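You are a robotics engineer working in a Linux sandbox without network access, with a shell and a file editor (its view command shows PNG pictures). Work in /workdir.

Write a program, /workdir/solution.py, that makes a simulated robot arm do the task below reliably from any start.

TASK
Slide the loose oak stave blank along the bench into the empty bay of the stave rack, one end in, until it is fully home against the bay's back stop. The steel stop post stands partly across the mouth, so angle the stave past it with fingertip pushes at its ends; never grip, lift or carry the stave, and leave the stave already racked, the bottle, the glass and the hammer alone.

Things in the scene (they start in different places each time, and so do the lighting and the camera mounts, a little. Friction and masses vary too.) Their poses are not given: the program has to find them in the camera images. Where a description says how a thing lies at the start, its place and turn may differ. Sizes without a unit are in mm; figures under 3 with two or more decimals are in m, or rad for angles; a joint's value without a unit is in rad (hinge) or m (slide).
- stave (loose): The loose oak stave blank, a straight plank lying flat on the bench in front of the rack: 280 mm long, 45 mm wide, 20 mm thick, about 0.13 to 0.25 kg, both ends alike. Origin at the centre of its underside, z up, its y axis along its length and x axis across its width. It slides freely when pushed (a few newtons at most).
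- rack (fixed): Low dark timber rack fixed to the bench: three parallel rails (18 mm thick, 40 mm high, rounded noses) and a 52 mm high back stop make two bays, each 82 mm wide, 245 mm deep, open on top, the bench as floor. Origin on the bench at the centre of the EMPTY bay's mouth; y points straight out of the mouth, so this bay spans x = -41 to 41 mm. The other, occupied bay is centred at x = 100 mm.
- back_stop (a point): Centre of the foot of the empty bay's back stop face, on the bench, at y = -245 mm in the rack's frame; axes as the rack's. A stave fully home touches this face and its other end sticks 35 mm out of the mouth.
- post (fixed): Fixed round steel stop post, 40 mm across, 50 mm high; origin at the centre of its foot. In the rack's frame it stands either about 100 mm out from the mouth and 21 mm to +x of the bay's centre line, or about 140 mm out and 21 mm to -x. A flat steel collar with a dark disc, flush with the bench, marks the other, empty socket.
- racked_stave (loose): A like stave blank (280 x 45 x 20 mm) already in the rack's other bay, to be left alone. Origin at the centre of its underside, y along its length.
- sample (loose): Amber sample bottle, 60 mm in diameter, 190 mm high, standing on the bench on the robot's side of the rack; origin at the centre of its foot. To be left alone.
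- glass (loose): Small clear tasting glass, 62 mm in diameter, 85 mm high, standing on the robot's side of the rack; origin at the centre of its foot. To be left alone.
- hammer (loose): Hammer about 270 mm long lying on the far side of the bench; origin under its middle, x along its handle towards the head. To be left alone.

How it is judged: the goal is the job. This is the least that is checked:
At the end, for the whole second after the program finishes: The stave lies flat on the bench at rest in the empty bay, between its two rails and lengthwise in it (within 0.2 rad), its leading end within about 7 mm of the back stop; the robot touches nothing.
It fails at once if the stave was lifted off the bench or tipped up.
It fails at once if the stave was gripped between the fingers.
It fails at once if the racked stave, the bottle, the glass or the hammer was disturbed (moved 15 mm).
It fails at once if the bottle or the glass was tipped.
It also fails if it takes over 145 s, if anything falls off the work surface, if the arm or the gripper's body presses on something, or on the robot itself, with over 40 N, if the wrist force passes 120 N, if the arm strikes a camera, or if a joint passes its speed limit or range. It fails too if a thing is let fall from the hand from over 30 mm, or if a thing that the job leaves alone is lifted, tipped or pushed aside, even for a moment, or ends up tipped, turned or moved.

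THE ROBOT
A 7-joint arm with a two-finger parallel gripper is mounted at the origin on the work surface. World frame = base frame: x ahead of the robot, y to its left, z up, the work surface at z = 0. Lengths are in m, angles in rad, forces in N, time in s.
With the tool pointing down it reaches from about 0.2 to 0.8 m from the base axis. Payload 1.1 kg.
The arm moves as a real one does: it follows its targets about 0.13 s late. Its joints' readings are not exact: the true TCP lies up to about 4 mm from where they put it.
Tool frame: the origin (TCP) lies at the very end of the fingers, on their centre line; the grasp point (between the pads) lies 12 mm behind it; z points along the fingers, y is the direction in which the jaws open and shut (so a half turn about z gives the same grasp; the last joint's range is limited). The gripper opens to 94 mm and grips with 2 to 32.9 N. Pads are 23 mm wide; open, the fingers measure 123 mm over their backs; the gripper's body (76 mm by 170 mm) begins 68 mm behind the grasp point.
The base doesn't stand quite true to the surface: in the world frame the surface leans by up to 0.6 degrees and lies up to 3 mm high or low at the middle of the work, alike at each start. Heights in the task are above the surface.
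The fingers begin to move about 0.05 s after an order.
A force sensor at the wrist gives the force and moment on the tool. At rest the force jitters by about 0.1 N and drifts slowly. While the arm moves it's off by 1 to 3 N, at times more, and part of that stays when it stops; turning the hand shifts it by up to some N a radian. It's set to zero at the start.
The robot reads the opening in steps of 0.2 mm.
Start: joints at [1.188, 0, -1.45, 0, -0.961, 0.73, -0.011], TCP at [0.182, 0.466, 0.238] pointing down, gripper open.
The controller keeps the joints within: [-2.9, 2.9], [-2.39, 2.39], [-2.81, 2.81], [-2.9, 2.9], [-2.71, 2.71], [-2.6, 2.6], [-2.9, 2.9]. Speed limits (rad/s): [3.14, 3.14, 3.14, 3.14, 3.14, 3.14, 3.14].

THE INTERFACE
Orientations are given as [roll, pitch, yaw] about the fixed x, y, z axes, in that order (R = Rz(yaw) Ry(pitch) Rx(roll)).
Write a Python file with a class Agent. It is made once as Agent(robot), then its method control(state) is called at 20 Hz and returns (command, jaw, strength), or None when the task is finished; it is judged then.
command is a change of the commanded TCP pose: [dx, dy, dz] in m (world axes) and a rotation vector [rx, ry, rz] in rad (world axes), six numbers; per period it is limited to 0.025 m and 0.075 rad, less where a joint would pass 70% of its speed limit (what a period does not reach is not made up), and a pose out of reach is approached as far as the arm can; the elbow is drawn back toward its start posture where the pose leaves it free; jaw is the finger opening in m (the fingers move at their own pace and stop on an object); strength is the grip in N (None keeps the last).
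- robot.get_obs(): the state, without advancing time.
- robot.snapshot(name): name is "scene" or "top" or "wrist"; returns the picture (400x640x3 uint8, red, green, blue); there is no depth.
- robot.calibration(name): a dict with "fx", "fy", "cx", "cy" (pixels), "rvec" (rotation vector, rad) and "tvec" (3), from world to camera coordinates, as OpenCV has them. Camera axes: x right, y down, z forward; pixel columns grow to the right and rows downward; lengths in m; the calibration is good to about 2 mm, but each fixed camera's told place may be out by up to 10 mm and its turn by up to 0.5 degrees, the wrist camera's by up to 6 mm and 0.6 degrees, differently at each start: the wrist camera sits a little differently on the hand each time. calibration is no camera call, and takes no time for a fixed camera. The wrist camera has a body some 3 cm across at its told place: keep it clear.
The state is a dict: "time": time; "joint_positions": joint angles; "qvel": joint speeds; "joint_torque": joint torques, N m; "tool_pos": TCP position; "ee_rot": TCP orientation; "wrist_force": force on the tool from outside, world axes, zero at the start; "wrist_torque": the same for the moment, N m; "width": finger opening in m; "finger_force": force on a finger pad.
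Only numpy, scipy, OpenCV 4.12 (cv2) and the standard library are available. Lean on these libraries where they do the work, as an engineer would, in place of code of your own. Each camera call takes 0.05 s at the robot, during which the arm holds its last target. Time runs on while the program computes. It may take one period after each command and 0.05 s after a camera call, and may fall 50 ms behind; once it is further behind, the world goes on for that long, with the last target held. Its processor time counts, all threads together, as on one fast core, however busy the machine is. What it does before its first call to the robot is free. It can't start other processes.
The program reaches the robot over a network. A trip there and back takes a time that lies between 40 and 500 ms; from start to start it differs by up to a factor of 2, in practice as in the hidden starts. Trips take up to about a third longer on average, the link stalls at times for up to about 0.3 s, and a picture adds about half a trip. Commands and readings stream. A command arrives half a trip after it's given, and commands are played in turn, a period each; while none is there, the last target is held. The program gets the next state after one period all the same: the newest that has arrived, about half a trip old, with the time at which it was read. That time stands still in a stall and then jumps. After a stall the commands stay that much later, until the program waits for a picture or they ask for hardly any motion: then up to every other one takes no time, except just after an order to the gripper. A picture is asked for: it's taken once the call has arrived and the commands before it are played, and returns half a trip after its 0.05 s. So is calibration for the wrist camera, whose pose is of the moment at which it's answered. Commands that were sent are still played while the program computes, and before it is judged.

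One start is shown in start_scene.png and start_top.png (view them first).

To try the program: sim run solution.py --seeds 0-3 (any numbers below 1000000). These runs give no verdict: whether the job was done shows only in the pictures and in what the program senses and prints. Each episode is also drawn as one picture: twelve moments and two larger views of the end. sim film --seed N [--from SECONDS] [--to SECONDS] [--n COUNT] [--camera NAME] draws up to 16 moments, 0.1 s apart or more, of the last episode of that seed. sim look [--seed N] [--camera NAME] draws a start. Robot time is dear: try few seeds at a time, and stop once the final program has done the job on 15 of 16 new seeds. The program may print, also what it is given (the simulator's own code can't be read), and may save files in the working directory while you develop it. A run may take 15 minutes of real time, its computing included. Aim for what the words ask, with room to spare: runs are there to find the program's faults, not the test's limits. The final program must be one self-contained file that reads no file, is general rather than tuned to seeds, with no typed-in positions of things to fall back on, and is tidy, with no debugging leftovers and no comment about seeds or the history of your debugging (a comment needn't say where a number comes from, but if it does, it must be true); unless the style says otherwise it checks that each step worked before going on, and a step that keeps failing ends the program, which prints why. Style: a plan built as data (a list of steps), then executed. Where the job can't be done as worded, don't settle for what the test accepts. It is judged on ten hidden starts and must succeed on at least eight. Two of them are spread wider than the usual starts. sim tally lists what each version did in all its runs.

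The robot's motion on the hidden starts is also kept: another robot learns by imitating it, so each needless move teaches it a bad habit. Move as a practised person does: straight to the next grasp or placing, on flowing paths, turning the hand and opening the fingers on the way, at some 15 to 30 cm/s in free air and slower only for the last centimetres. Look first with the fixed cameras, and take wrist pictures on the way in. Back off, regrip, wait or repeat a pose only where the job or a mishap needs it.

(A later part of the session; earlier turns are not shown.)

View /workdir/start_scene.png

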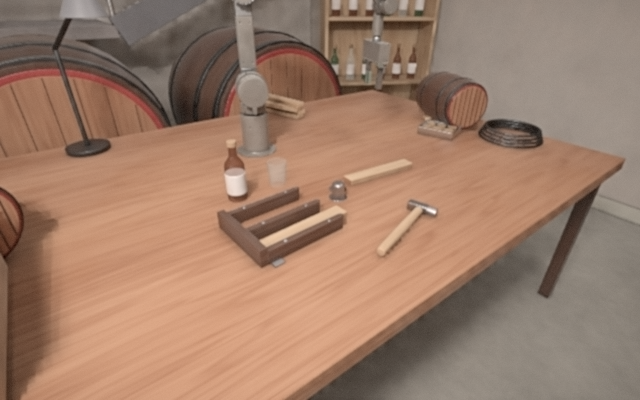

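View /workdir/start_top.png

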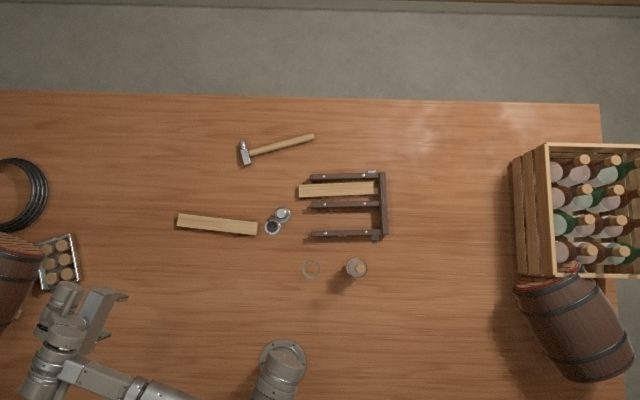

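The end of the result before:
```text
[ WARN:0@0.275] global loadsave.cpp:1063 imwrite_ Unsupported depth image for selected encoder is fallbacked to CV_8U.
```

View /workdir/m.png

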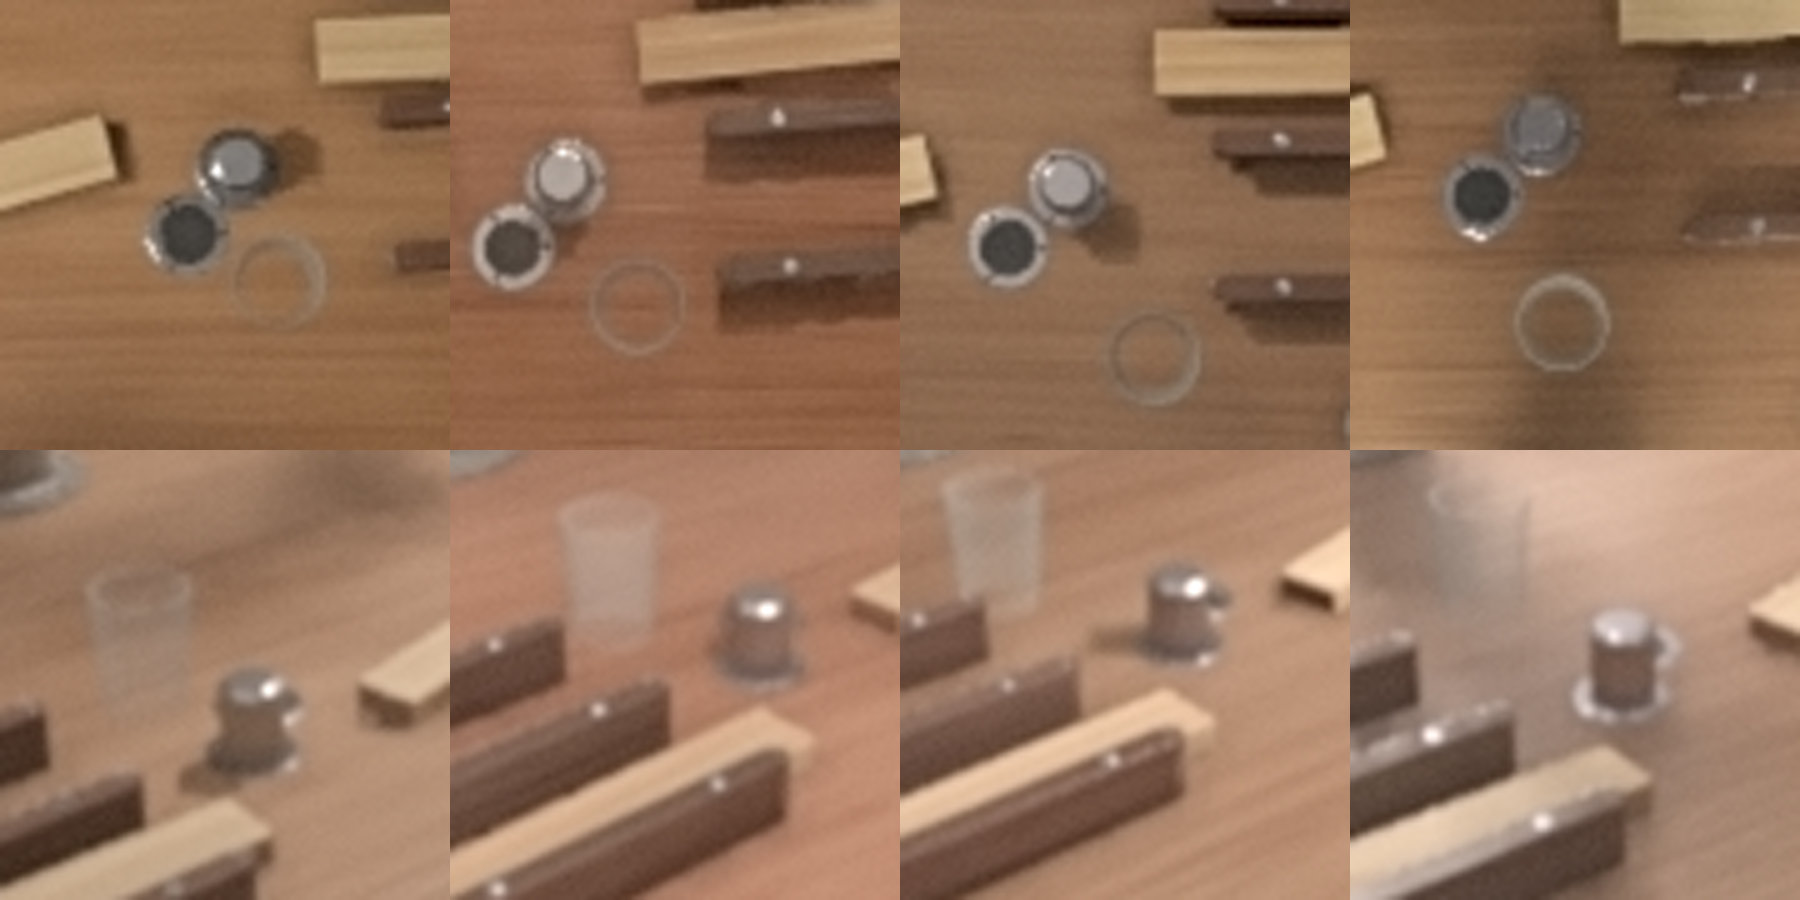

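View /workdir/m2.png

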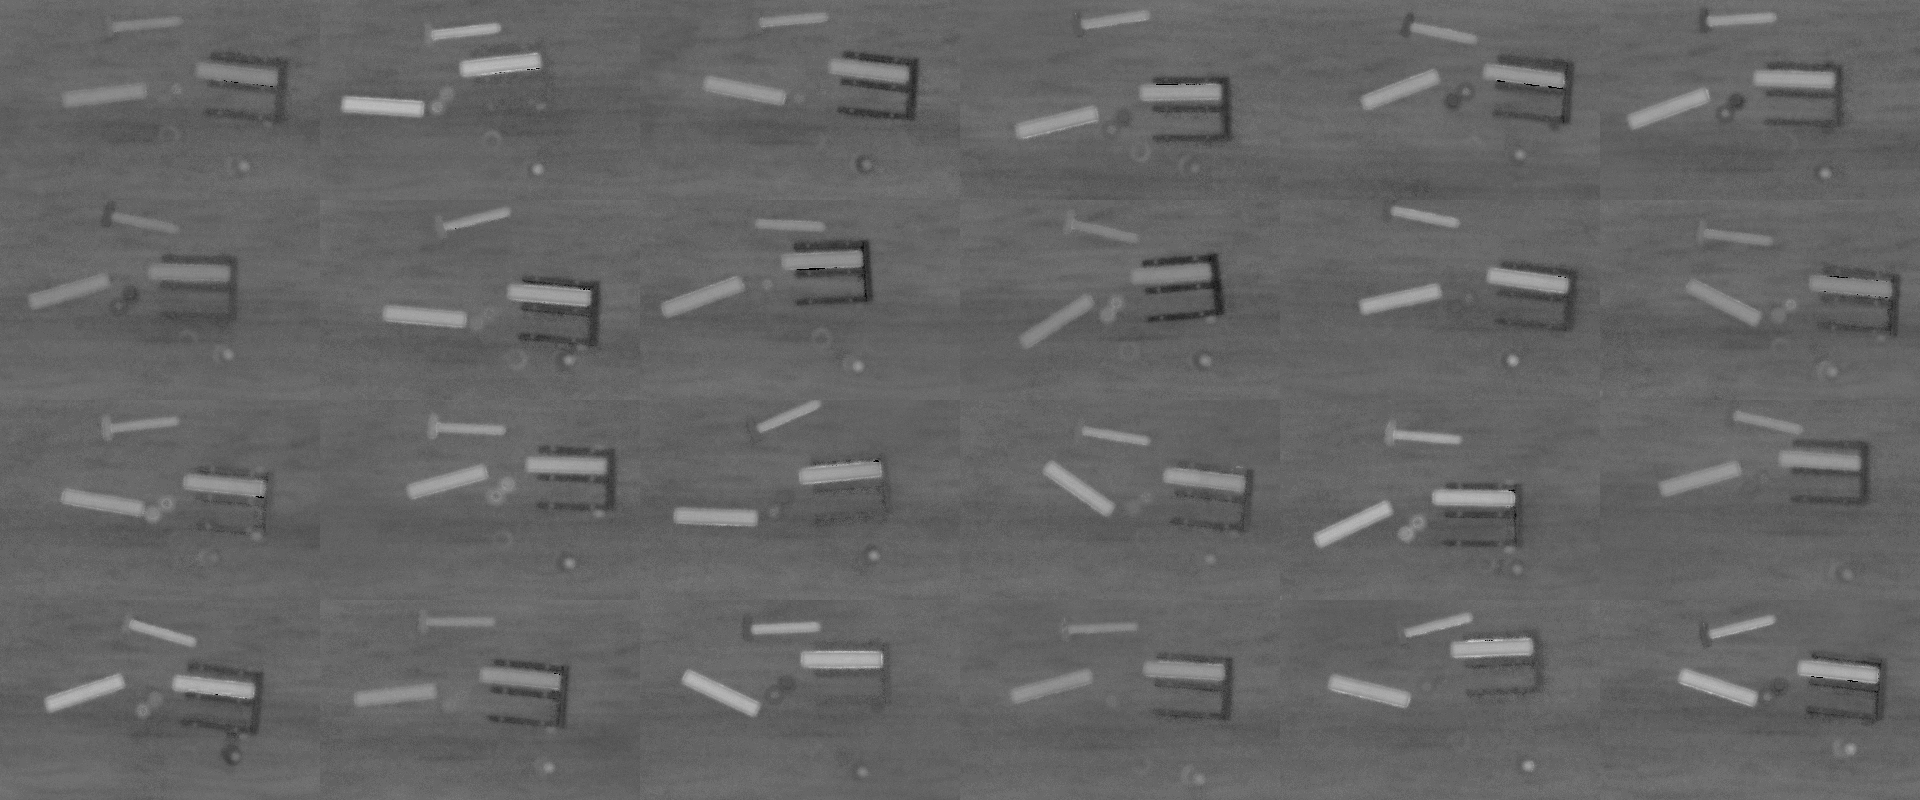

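```bash
cd /workdir; for s in $(seq 0 35); do p=$(sim look --seed $s --camera wrist | awk '{print $2}'); mv $p looks/wrist_$s.png; done; python3 -c "
import cv2,numpy as np
im=[cv2.imread(f'looks/wrist_{i}.png')[220:400,120:600] for i in range(36)]
cv2.imwrite('m.png',np.vstack([np.hstack(im[i:i+4]) for i in range(0,36,4)]))
z=lambda a:cv2.resize(a,None,fx=4,fy=4,interpolation=cv2.INTER_CUBIC)
cv2.imwrite('m2.png',np.vstack([z(im[0]),z(im[1])]))
"
```

View /workdir/m.png

View /workdir/m2.png

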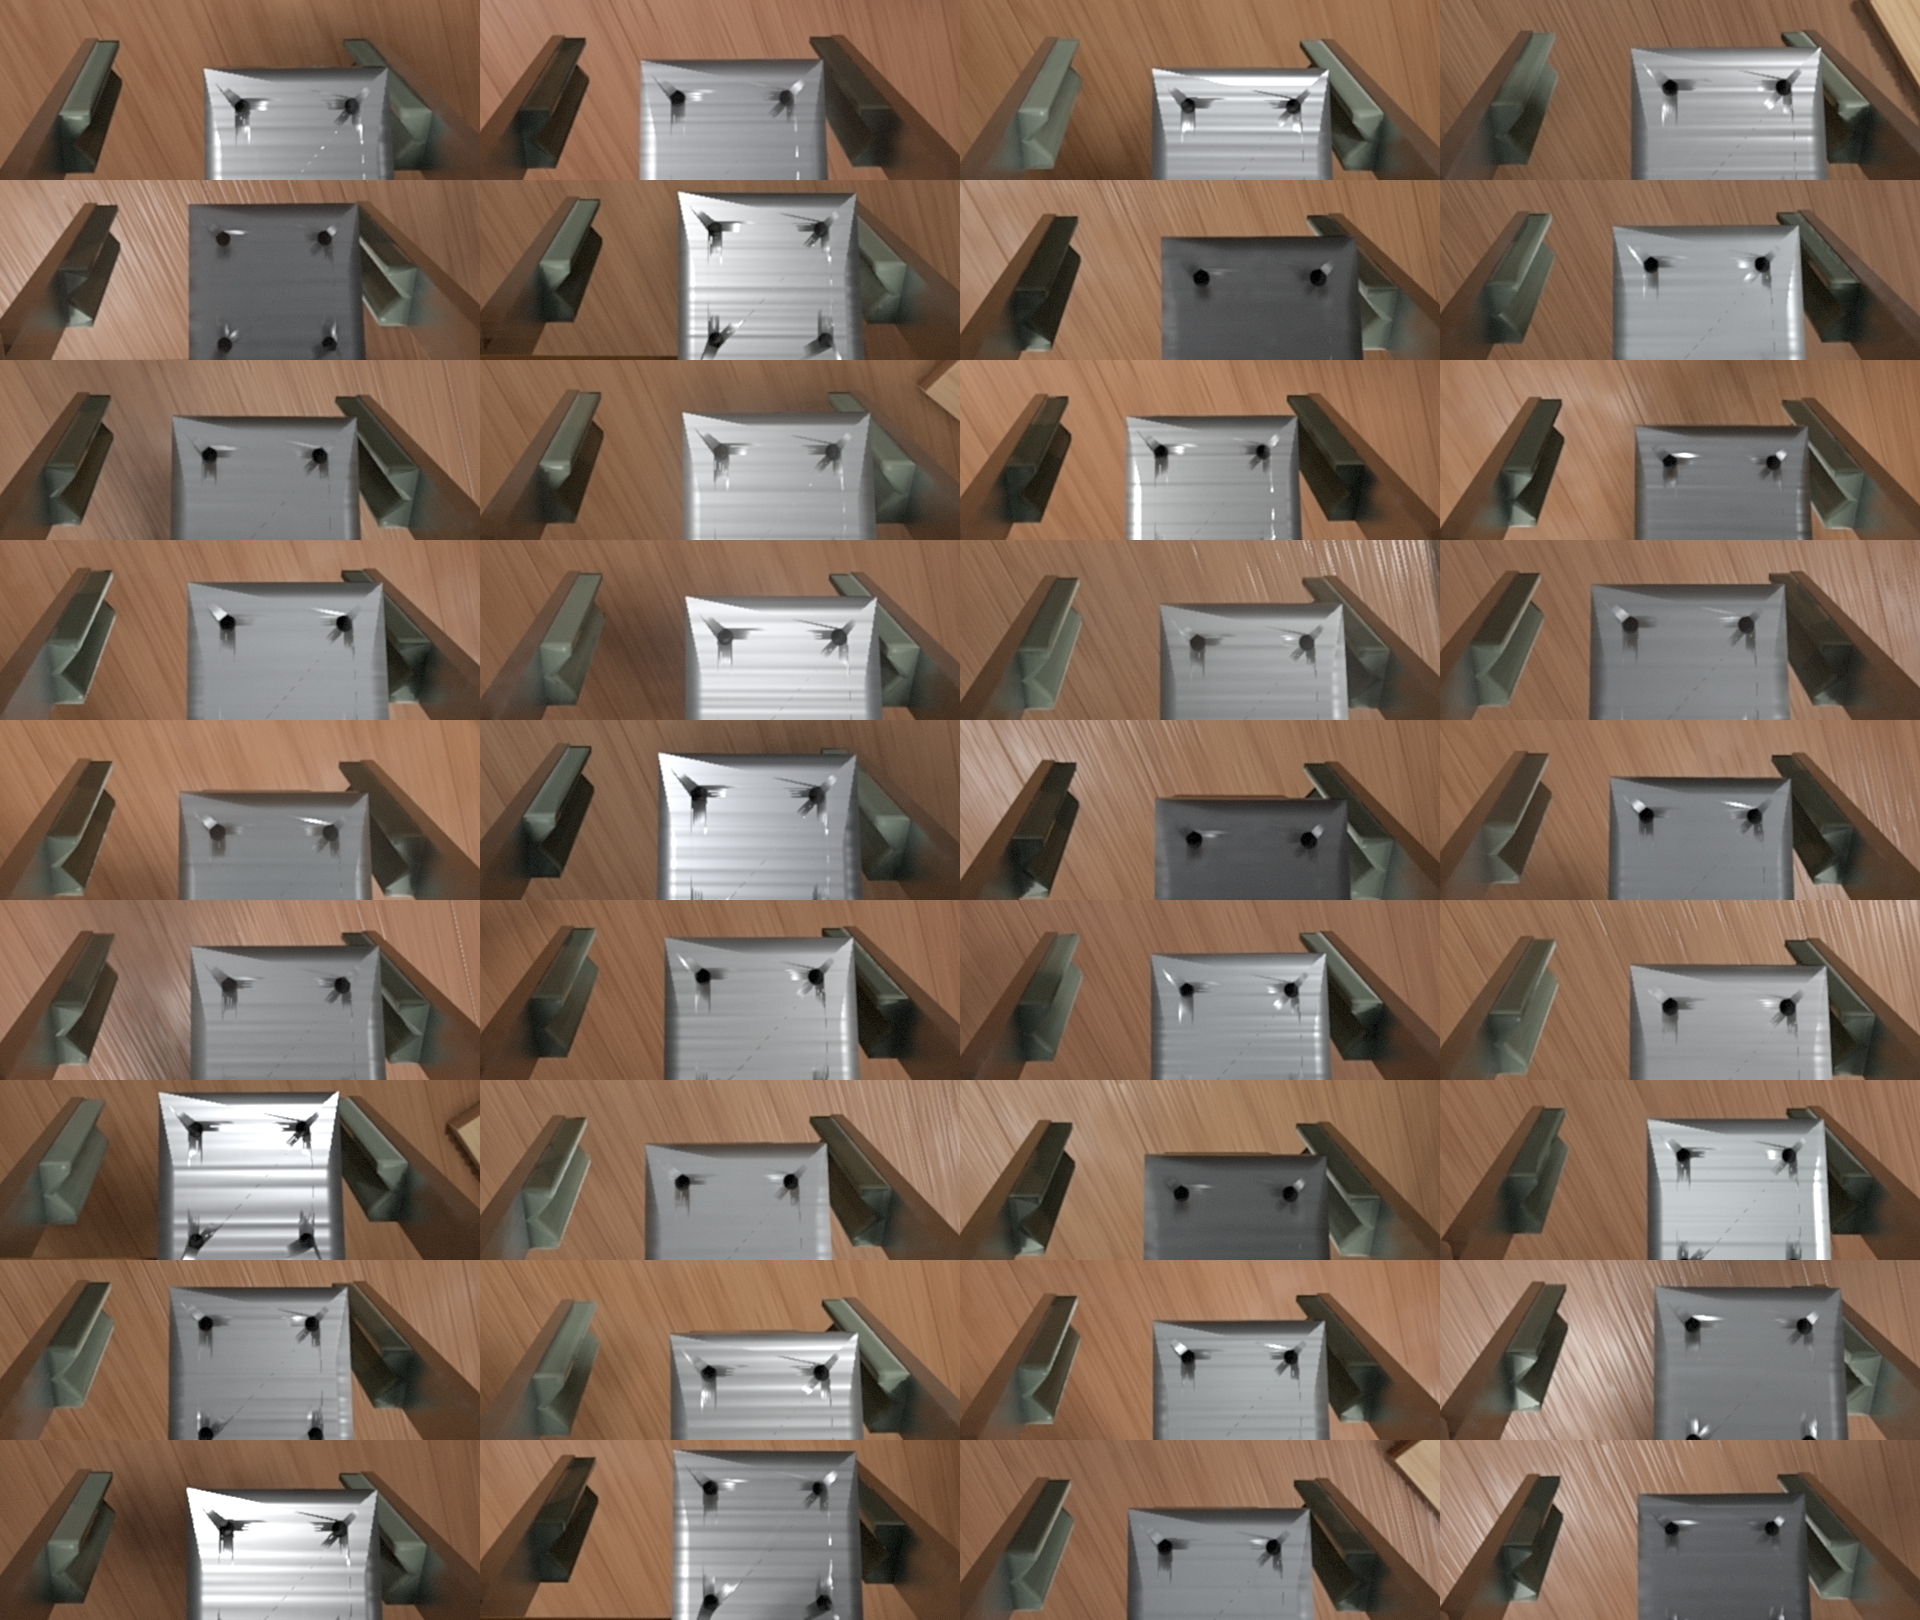

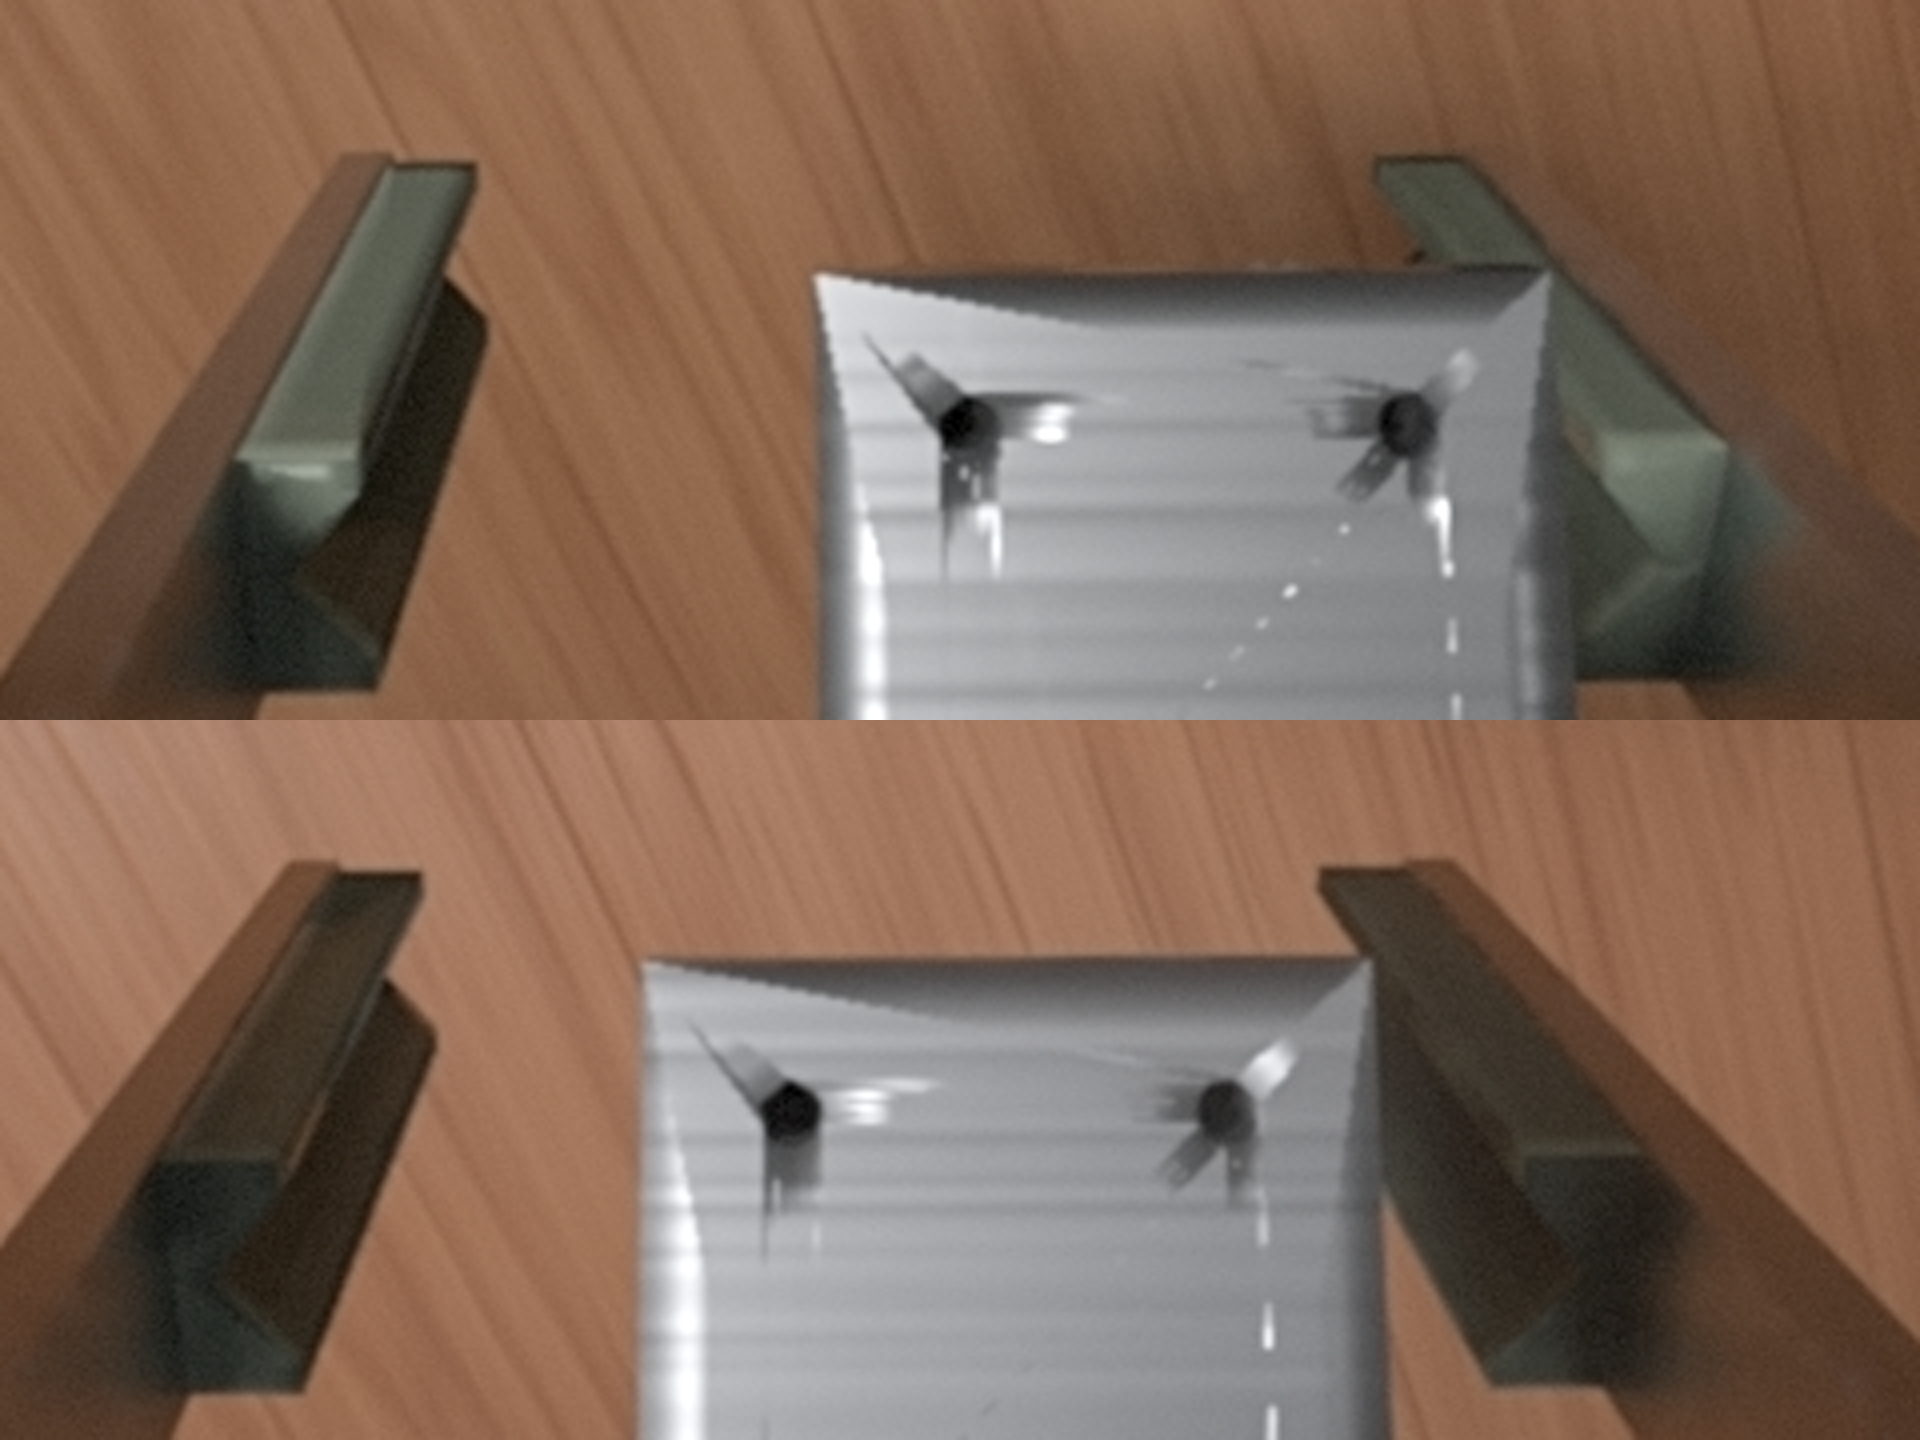

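```bash
cd /workdir; cat > dev/a_vision.py <<'E'
"""Slide an oak stave past a stop post into the empty bay of a rack.

The fingers stay shut and only push.  The leading end (the nose) is nudged
sideways onto a slanted lane that clears the post and the rails, the other end
(the tail) is swung onto the same lane, and the stave is pushed home from behind.

The top camera follows the stave relative to the rack; wrist pictures taken on
the way in tie that view to the fingertips.  Plans are made in the rack's frame.
"""
from dataclasses import dataclass, replace

import cv2
import numpy as np
from scipy import ndimage
from scipy.optimize import least_squares
from scipy.spatial.transform import Rotation, Slerp

cv2.setNumThreads(1)

# The things (m).  Places are in the rack's frame.
HALF_LENGTH, HALF_WIDTH, THICKNESS = 0.140, 0.0225, 0.020
BAY_HALF_WIDTH, BAY_DEPTH, OTHER_BAY_X = 0.041, 0.245, 0.100
RAIL_XS, RAIL_RADIUS, RAIL_HEIGHT = (-0.050, 0.050, 0.150), 0.009, 0.040
SCREWS = np.array([(x, y) for x in RAIL_XS for y in (-0.050, -0.185)])
SOCKETS = np.array([(0.021, 0.100), (-0.021, 0.140)])
POST_RADIUS, POST_HEIGHT, COLLAR_RADIUS = 0.020, 0.050, 0.029
GLASS_RADIUS, GLASS_HEIGHT = 0.031, 0.085
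HANDLE_HALF_SIZE, HEAD_HALF_SIZE = (0.013, 0.118), (0.048, 0.016)


class Failure(Exception):
    """The job cannot go on; the message says why."""


# ------------------------------------------------------------------ geometry

@dataclass(frozen=True)
class Pose:
    """A frame lying on the bench."""
    x: float
    y: float
    angle: float

    @property
    def xy(self):
        return np.array([self.x, self.y])

    @property
    def axes(self):
        """The frame's x and y axes, as rows."""
        c, s = np.cos(self.angle), np.sin(self.angle)
        return np.array([[c, s], [-s, c]])

    def outer(self, points):
        """Points of this frame, in the parent frame."""
        return np.asarray(points) @ self.axes + self.xy

    def inner(self, points):
        """Points of the parent frame, in this frame."""
        return (np.asarray(points) - self.xy) @ self.axes.T

    def outer_pose(self, pose):
        return Pose(*self.outer(pose.xy), self.angle + pose.angle)

    def inner_pose(self, pose):
        return Pose(*self.inner(pose.xy), pose.angle - self.angle)


def at_height(points, z):
    points = np.asarray(points, float)
    return np.concatenate([points, np.broadcast_to(z, points.shape[:-1])[..., None]], -1)


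def unit(vectors):
    return vectors / np.maximum(np.linalg.norm(vectors, axis=-1, keepdims=True), 1e-12)


def box_distance(points, half_size):
    """Signed distance of points from a rectangle centred on the origin."""
    beyond = np.abs(points) - half_size
    return np.linalg.norm(np.maximum(beyond, 0), axis=-1) + np.minimum(beyond.max(-1), 0)


def grid(half_x, half_y, step):
    """Points of a regular grid round the origin, indexed [row = y, column = x]."""
    nx, ny = round(half_x / step), round(half_y / step)
    return step * np.stack(np.meshgrid(np.arange(-nx, nx + 1), np.arange(-ny, ny + 1)), -1)


@dataclass(frozen=True)
class Camera:
    focal: np.ndarray
    centre: np.ndarray
    place: np.ndarray
    turn: Rotation      # from camera axes to the parent frame

    @classmethod
    def from_calibration(cls, told):
        turn = Rotation.from_rotvec(np.array(told["rvec"], float)).inv()
        return cls(np.array([told["fx"], told["fy"]]), np.array([told["cx"], told["cy"]]),
                   -turn.apply(np.array(told["tvec"], float)), turn)

    def project(self, points):
        local = (points - self.place) @ self.turn.as_matrix()
        return local[..., :2] / local[..., 2:] * self.focal + self.centre

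    def moved(self, turn, shift):
        return replace(self, place=turn.apply(self.place) + shift, turn=turn * self.turn)


# -------------------------------------------------------------------- vision

class Picture:
    """A picture, split into the channels in which the things stand out."""

    def __init__(self, image, camera):
        self.camera = camera
        red, green, blue = cv2.split(image.astype(np.float32))
        woody = (red - blue)[::4, ::4] > 25
        hues = (green - blue)[::4, ::4][woody] / (red - blue)[::4, ::4][woody]
        bench_hue = np.float32(np.percentile(hues, 40))
        self.yellow = (green - blue) - bench_hue * (red - blue)    # zero on the bench, lit or not
        self.oak = self.yellow / (green + 20)
        self.light = np.log(green + 10)
        self.grey = (blue + 5) / (red + 5)
        self.unred = green - red
        self.blue = blue

    def plan_view(self, channel, points, z):
        """A channel's values at a grid of bench points of height z."""
        return sample(channel, self.camera.project(at_height(points, z)))


def sample(channel, pixels):
    return cv2.remap(channel, pixels.astype(np.float32), None, cv2.INTER_CUBIC,
                     borderMode=cv2.BORDER_REPLICATE)


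def best_match(view, points, pattern, half_size, angles=(0.0,), allowed=True):
    """Score and pose of the best response in a plan view to pattern(points), a
    filter that is positive where the view should be high and negative where low."""
    patch = grid(*half_size, np.linalg.norm(points[0, 1] - points[0, 0]))
    matches = []
    for angle in angles:
        weights = pattern(Pose(0, 0, angle).inner(patch))
        high, low = np.maximum(weights, 0), np.maximum(-weights, 0)
        response = cv2.filter2D(view, -1, np.float32(high / high.sum() - low / low.sum()))
        response = np.where(allowed, response, -np.inf)
        peak = np.unravel_index(response.argmax(), response.shape)
        matches.append((response[peak], Pose(*points[peak], angle)))
    return max(matches, key=lambda match: match[0])


def bar_pattern(half_size):
    def pattern(points):
        distance = box_distance(points, half_size)
        return np.select([distance < 0, distance < 0.012], [1.0, -1.0])
    return pattern


def rack_pattern(points):
    x, y = points[..., 0], points[..., 1]
    from_rail = np.abs(x[..., None] - RAIL_XS).min(-1)
    beside = (y > -BAY_DEPTH) & (y < 0)
    across = (x > RAIL_XS[0] - RAIL_RADIUS) & (x < RAIL_XS[-1] + RAIL_RADIUS)
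    dark = beside & (from_rail < RAIL_RADIUS) | across & (np.abs(y + BAY_DEPTH + 0.01) < 0.01)
    pale = (from_rail < 0.035) & (y > -BAY_DEPTH) & (y < 0.03)
    pale |= across & (np.abs(y + BAY_DEPTH + 0.01) < 0.035)
    return np.select([dark, pale], [-1.0, 1.0])


def ring_pattern(points):
    off = np.abs(np.linalg.norm(points, axis=-1) - (GLASS_RADIUS - 0.002))
    return np.select([off < 0.003, (off > 0.006) & (off < 0.012)], [1.0, -1.0])


def fit_outline(channel, outline, spread, reaches, least_step):
    """Fit an outline to the places where a channel falls off outwards.

    outline(change) gives pixels on the outline and their outward normals, for a
    change of its parameters whose likely size is `spread`.  Each round searches
    the next of `reaches` (pixels) along the normals.  Returns the change and
    which of the outline's points lie on an edge in the end.
    """
    change = np.zeros(len(spread))
    for reach in reaches:
        pixels, normals = outline(change)
        offsets = np.arange(-reach - 3, reach + 3.01, 0.25)
        rays = pixels[:, None] + offsets[:, None] * normals[:, None]
        fall = -16 * ndimage.gaussian_filter1d(sample(channel, rays), 4, axis=1, order=1)
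        edges = pixels + offsets[12:-12][fall[:, 12:-12].argmax(1), None] * normals
        seen = fall[:, 12:-12].max(1) > least_step
        seen &= ((edges > 4) & (edges < np.array(channel.shape[::-1]) - 5)).all(1)

        def misses(change):
            return ((outline(change)[0] - edges) * normals).sum(1)

        change = least_squares(lambda c: np.r_[misses(c)[seen], c / spread], change,
                               x_scale=spread, loss="cauchy", f_scale=reach / 4,
                               max_nfev=12).x
    return change, seen & (np.abs(misses(change)) < 1.5)


def project_outline(camera, points, tangents, outwards):
    """Pixels and outward normals of points on straight edges."""
    pixels = camera.project(points)
    normals = unit(camera.project(points + 1e-3 * tangents) - pixels)[:, ::-1] * (1, -1)
    away = camera.project(points + 1e-3 * outwards) - pixels
    return pixels, normals * np.sign((away * normals).sum(1, keepdims=True))


# Points round the stave and their outward normals, in its own frame.
RIM = np.array(
    [(s * HALF_WIDTH, y, s, 0) for s in (-1, 1) for y in np.linspace(-0.133, 0.133, 45)]
    + [(x, s * HALF_LENGTH, 0, s) for s in (-1, 1) for x in np.linspace(-0.016, 0.016, 10)])


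def fit_stave_from_top(picture, guess, reaches=(6, 3, 2)):
    """The stave's pose near a guess, or None if too little of it shows."""
    def outline(change):
        pose = guess.outer_pose(Pose(*change))
        points, outwards = pose.outer(RIM[:, :2]), RIM[:, 2:] @ pose.axes
        # A side that faces the camera is too thin to resolve: its middle is the edge.
        facing = ((picture.camera.place[:2] - points) * outwards).sum(1) > 0
        return project_outline(
            picture.camera, at_height(points, np.where(facing, THICKNESS / 2, THICKNESS)),
            at_height(outwards[:, ::-1] * (1, -1), 0), at_height(outwards, 0))

    face = picture.plan_view(picture.yellow, guess.outer(grid(0.03, 0.13, 0.005)), THICKNESS)
    least_step = max(0.4 * np.percentile(face, 85), 2.0)
    change, found = fit_outline(picture.yellow, outline, (0.02, 0.02, 0.15), reaches, least_step)
    return guess.outer_pose(Pose(*change)) if found.mean() > 0.3 else None


def fit_rack(picture, guess):
    """The rack's pose from the bright screw heads on its rails."""
    spots = cv2.GaussianBlur(picture.blue, (0, 0), 0.8)
    spots = cv2.morphologyEx(spots, cv2.MORPH_TOPHAT, np.ones((5, 5), np.uint8))
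    rack = guess
    for half_size in ((0.007, 0.014), (0.004, 0.005)):
        heads = []
        for screw in SCREWS:
            points = rack.outer(screw + grid(*half_size, 0.0005))
            view = picture.plan_view(spots, points, RAIL_HEIGHT)
            weights = np.maximum(view - 0.7 * view.max(), 1e-9)
            heads.append(np.tensordot(weights, points, 2) / weights.sum())
        fit = least_squares(lambda p: (Pose(*p).outer(SCREWS) - heads).ravel(),
                            (rack.x, rack.y, rack.angle), loss="cauchy", f_scale=0.0015)
        rack = Pose(*fit.x)
    if np.sum(np.linalg.norm(fit.fun.reshape(-1, 2), axis=1) < 0.003) < 4:
        raise Failure("the rack was not found")
    return rack


def find_post(picture, rack):
    """The post stands in the socket that does not show a dark disc inside its collar."""
    patch = grid(COLLAR_RADIUS, COLLAR_RADIUS, 0.002)
    radius = np.linalg.norm(patch, axis=-1)
    middle, collar = radius < 0.012, (radius > 0.021) & (radius < COLLAR_RADIUS - 0.002)
    views = [picture.plan_view(picture.light, rack.outer(s + patch), 0) for s in SOCKETS]
    return SOCKETS[np.argmax([v[middle].mean() - 0.5 * v[collar].mean() for v in views])]


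def find_glassware(picture, rack):
    """Places of the two grey rings, glass and bottle, on the robot's side of the rack."""
    points = grid(0.19, 0.32, 0.002) + (-0.18, 0)
    view = picture.plan_view(picture.grey, rack.outer(points), 0.7 * GLASS_HEIGHT)
    allowed = points[..., 0] < -0.03
    allowed &= (points[..., 0] < -0.085) | (points[..., 1] > 0.015)
    allowed &= np.linalg.norm(points[..., None, :] - SOCKETS, axis=-1).min(-1) > 0.025
    places = []
    for _ in range(2):
        _, ring = best_match(view, points, ring_pattern, (0.044, 0.044), allowed=allowed)
        allowed &= np.linalg.norm(points - ring.xy, axis=-1) > 2.1 * GLASS_RADIUS
        places.append(ring.xy)
    return np.array(places)


def find_hammer(picture, rack, stave):
    """Points along the hammer's handle and head."""
    points = grid(0.25, 0.45, 0.005) + (0.3, 0.05)
    allowed = (points[..., 0] > RAIL_XS[-1]) | (points[..., 1] > 0.12)
    view = picture.plan_view(picture.oak, rack.outer(points), THICKNESS)
    view[box_distance(stave.inner(points), (HALF_WIDTH, HALF_LENGTH)) < 0.01] = 0
    _, handle = best_match(view, points, bar_pattern(HANDLE_HALF_SIZE), (0.135, 0.135),
                           np.arange(-0.9, 0.91, 0.1), allowed)
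    heads = [handle.outer(grid(HEAD_HALF_SIZE[0] - HEAD_HALF_SIZE[1], 0, 0.008)
                          + (0, end * (HANDLE_HALF_SIZE[1] + 0.01))) for end in (-1, 1)]
    head = max(heads, key=lambda h: picture.plan_view(picture.grey, rack.outer(h), 0.02).mean())
    return np.vstack([head[0], handle.outer(grid(0, HANDLE_HALF_SIZE[1], 0.015))[:, 0]])


@dataclass(frozen=True)
class Scene:
    """The rack as the top camera places it, and the other things in the rack's frame."""
    rack: Pose
    post: np.ndarray
    glassware: np.ndarray
    hammer: np.ndarray


def survey(picture):
    """Search the arm's reach in the top picture; returns the scene and the loose stave."""
    points = grid(0.36, 0.62, 0.005) + (0.54, 0)
    light = picture.plan_view(picture.light, points, RAIL_HEIGHT)
    oak = np.clip(picture.plan_view(picture.oak, points, THICKNESS), -0.03, 0.12)
    _, rack = best_match(light + 4 * oak, points, rack_pattern, (0.32, 0.34),
                         np.arange(-0.6, 0.61, 0.03))
    rack = fit_rack(picture, rack)
    local = rack.inner(points)
    in_front = (local[..., 1] > 0.2) & (local[..., 1] < 0.55) & (np.abs(local[..., 0]) < 0.22)
    _, stave = best_match(oak, points, bar_pattern((HALF_WIDTH, HALF_LENGTH)), (0.16, 0.16),
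                          np.arange(-1.2, 1.21, 0.08), in_front)
    stave = fit_stave_from_top(picture, stave)
    if stave is None:
        raise Failure("the loose stave was not found")
    stave = rack.inner_pose(stave)
    return Scene(rack, find_post(picture, rack), find_glassware(picture, rack),
                 find_hammer(picture, rack, stave)), stave
E
cat > dev/t_top.py <<'E'
import sys,pickle,time,glob; sys.path.insert(0,'dev')
from a_vision import *
np.set_printoptions(precision=0,suppress=True,linewidth=200)
cal=[pickle.load(open(f'data/p0_{f}.pkl','rb'))['top'][1] for f in ('87059','60202')]
nom={k:(cal[0][k]+cal[1][k])/2 for k in cal[0]}
out=[]
a0,a1=int(sys.argv[1]),int(sys.argv[2])
for i in range(a0,a1):
    im=cv2.imread(f'looks/top_{i}.png'); cam=Camera.from_calibration(cal[i] if i<2 else nom)
    t=time.process_time()
    big=cv2.resize(im,None,fx=1,fy=1)
    try:
        sc,st=survey(Picture(im[...,::-1],cam))
        print(i,'%.2fs'%(time.process_time()-t),'rack',sc.rack.xy*1e3,'%.2f'%sc.rack.angle,'post',sc.post*1e3,'nose',st.outer((0,-.14))*1e3,'%.2f'%st.angle,'glass',sc.glassware.ravel()*1e3)
        def dots(p,z,c,r=0):
            for q in cam.project(at_height(sc.rack.outer(np.reshape(p,(-1,2))),z)): cv2.circle(big,tuple(np.round(q).astype(int).tolist()),r,c,-1)
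        dots(st.outer(RIM[::2,:2]),.02,(255,0,0));dots(SCREWS,.04,(0,0,255),1);dots(sc.post,.05,(0,255,0),2);dots(sc.glassware,.06,(255,255,0),2);dots(sc.hammer,.02,(255,0,255),1)
    except Failure as e: print(i,e)
    a=big[110:310,140:460].copy();cv2.putText(a,str(i),(3,15),0,.5,(255,255,255));out.append(a)
cv2.imwrite('m.png',np.vstack([np.hstack(out[i:i+6]) for i in range(0,len(out),6)]))
E
python3 dev/t_top.py 0 48
```

View /workdir/m.png

```text
0 the rack was not found
1 0.31s rack [533.  -4.] 0.10 post [ 21. 100.] nose [-29. 194.] -0.18 glass [-170.  -36. -276. -164.]
2 0.30s rack [ 531. -163.] -0.13 post [ 21. 100.] nose [-31. 190.] -0.08 glass [-222.  -98. -162.   62.]
3 0.30s rack [ 432. -139.] -0.01 post [ 21. 100.] nose [ 39. 194.] 0.23 glass [-142. -122.  -92.   42.]
4 0.31s rack [ 518. -218.] -0.12 post [-21. 140.] nose [ 62. 204.] 0.47 glass [-186.  -82. -172.   54.]
5 0.31s rack [490. -44.] -0.06 post [ 21. 100.] nose [ 39. 206.] 0.40 glass [-208. -196. -116.  -82.]
6 the rack was not found
7 the rack was not found
8 0.33s rack [564. -16.] 0.01 post [-21. 140.] nose [ 20. 196.] 0.33 glass [-182.  -86. -272. -188.]
9 0.32s rack [ 495. -119.] 0.08 post [-21. 140.] nose [ 42. 189.] 0.49 glass [-200. -156. -150.   74.]
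10 0.31s rack [ 497. -226.] -0.14 post [-21. 140.] nose [ 27. 204.] 0.34 glass [-140.  106. -180.  -50.]
11 0.31s rack [ 497. -212.] -0.13 post [ 21. 100.] nose [-73. 179.] -0.34 glass [-216.  -68. -160.   92.]
12 0.33s rack [ 464. -132.] -0.06 post [ 21. 100.] nose [ 13. 167.] -0.12 glass [-140.  -70.  -90.   34.]
13 0.33s rack [ 546. -231.] -0.08 post [ 21. 100.] nose [227. 122.] 0.01 glass [-238.  -90. -178.  112.]
14 the rack was not found
15 the rack was not found
16 0.32s rack [419. -24.] -0.05 post [ 21. 100.] nose [ 71. 172.] 0.47 glass [-112. -162. -126. -250.]
17 0.32s rack [ 569. -139.] -0.07 post [-21. 140.] nose [ 53. 189.] 0.33 glass [-290. -176. -212.   40.]
18 0.32s rack [ 488. -109.] -0.15 post [ 21. 100.] nose [ 70. 224.] 0.47 glass [-142. -178. -160.  -36.]
19 0.31s rack [505. -60.] -0.13 post [-21. 140.] nose [ 24. 193.] 0.22 glass [-190. -208. -148.  -46.]
20 0.31s rack [564. -81.] -0.03 post [ 21. 100.] nose [-83. 203.] -0.43 glass [-244.  -18. -282. -142.]
21 the rack was not found
22 the rack was not found
23 0.31s rack [ 524. -167.] -0.19 post [-21. 140.] nose [-32. 149.] -0.14 glass [-148. -172. -150.   72.]
24 0.32s rack [ 432. -232.] -0.02 post [-21. 140.] nose [ 45. 220.] 0.28 glass [-118.  -38. -120.   52.]
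25 0.31s rack [ 510. -261.] -0.06 post [ 21. 100.] nose [-14. 189.] -0.31 glass [-170.  -16. -152.  114.]
26 0.31s rack [559. -73.] 0.01 post [-21. 140.] nose [-52. 220.] -0.29 glass [-252. -224. -206.   -8.]
27 0.31s rack [ 519. -203.] -0.13 post [-21. 140.] nose [-46. 200.] -0.15 glass [-228.  -32. -136.  114.]
28 the rack was not found
29 the rack was not found
30 0.31s rack [ 432. -241.] 0.02 post [-21. 140.] nose [  2. 217.] -0.00 glass [-120.  -30. -112.  142.]
31 0.31s rack [ 505. -119.] -0.04 post [-21. 140.] nose [ 20. 205.] -0.08 glass [-178.  -82. -194.   64.]
32 the rack was not found
33 the rack was not found
34 0.32s rack [ 430. -143.] -0.00 post [ 21. 100.] nose [ 64. 213.] 0.37 glass [-116. -142. -370.  174.]
35 the rack was not found
36 the rack was not found
37 the rack was not found
38 0.33s rack [ 513. -180.] -0.01 post [ 21. 100.] nose [-19. 182.] -0.09 glass [-196.  -62. -120.   14.]
39 the rack was not found
40 0.31s rack [ 450. -201.] -0.11 post [ 21. 100.] nose [-84. 213.] -0.45 glass [-142. -106. -126.   72.]
41 the rack was not found
42 0.32s rack [ 504. -199.] 0.01 post [-21. 140.] nose [ 42. 199.] -0.06 glass [-182.  -34. -120.  148.]
43 the rack was not found
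44 0.31s rack [ 492. -249.] 0.12 post [-21. 140.] nose [ 26. 216.] 0.21 glass [-216.   36. -116.  152.]
45 0.31s rack [526. -45.] 0.09 post [-21. 140.] nose [ 90. 224.] 0.44 glass [-292. -224. -218.   -8.]
46 0.30s rack [ 480. -156.] 0.03 post [ 21. 100.] nose [ 29. 211.] 0.22 glass [-116.   88. -182. -112.]
47 the rack was not found
```

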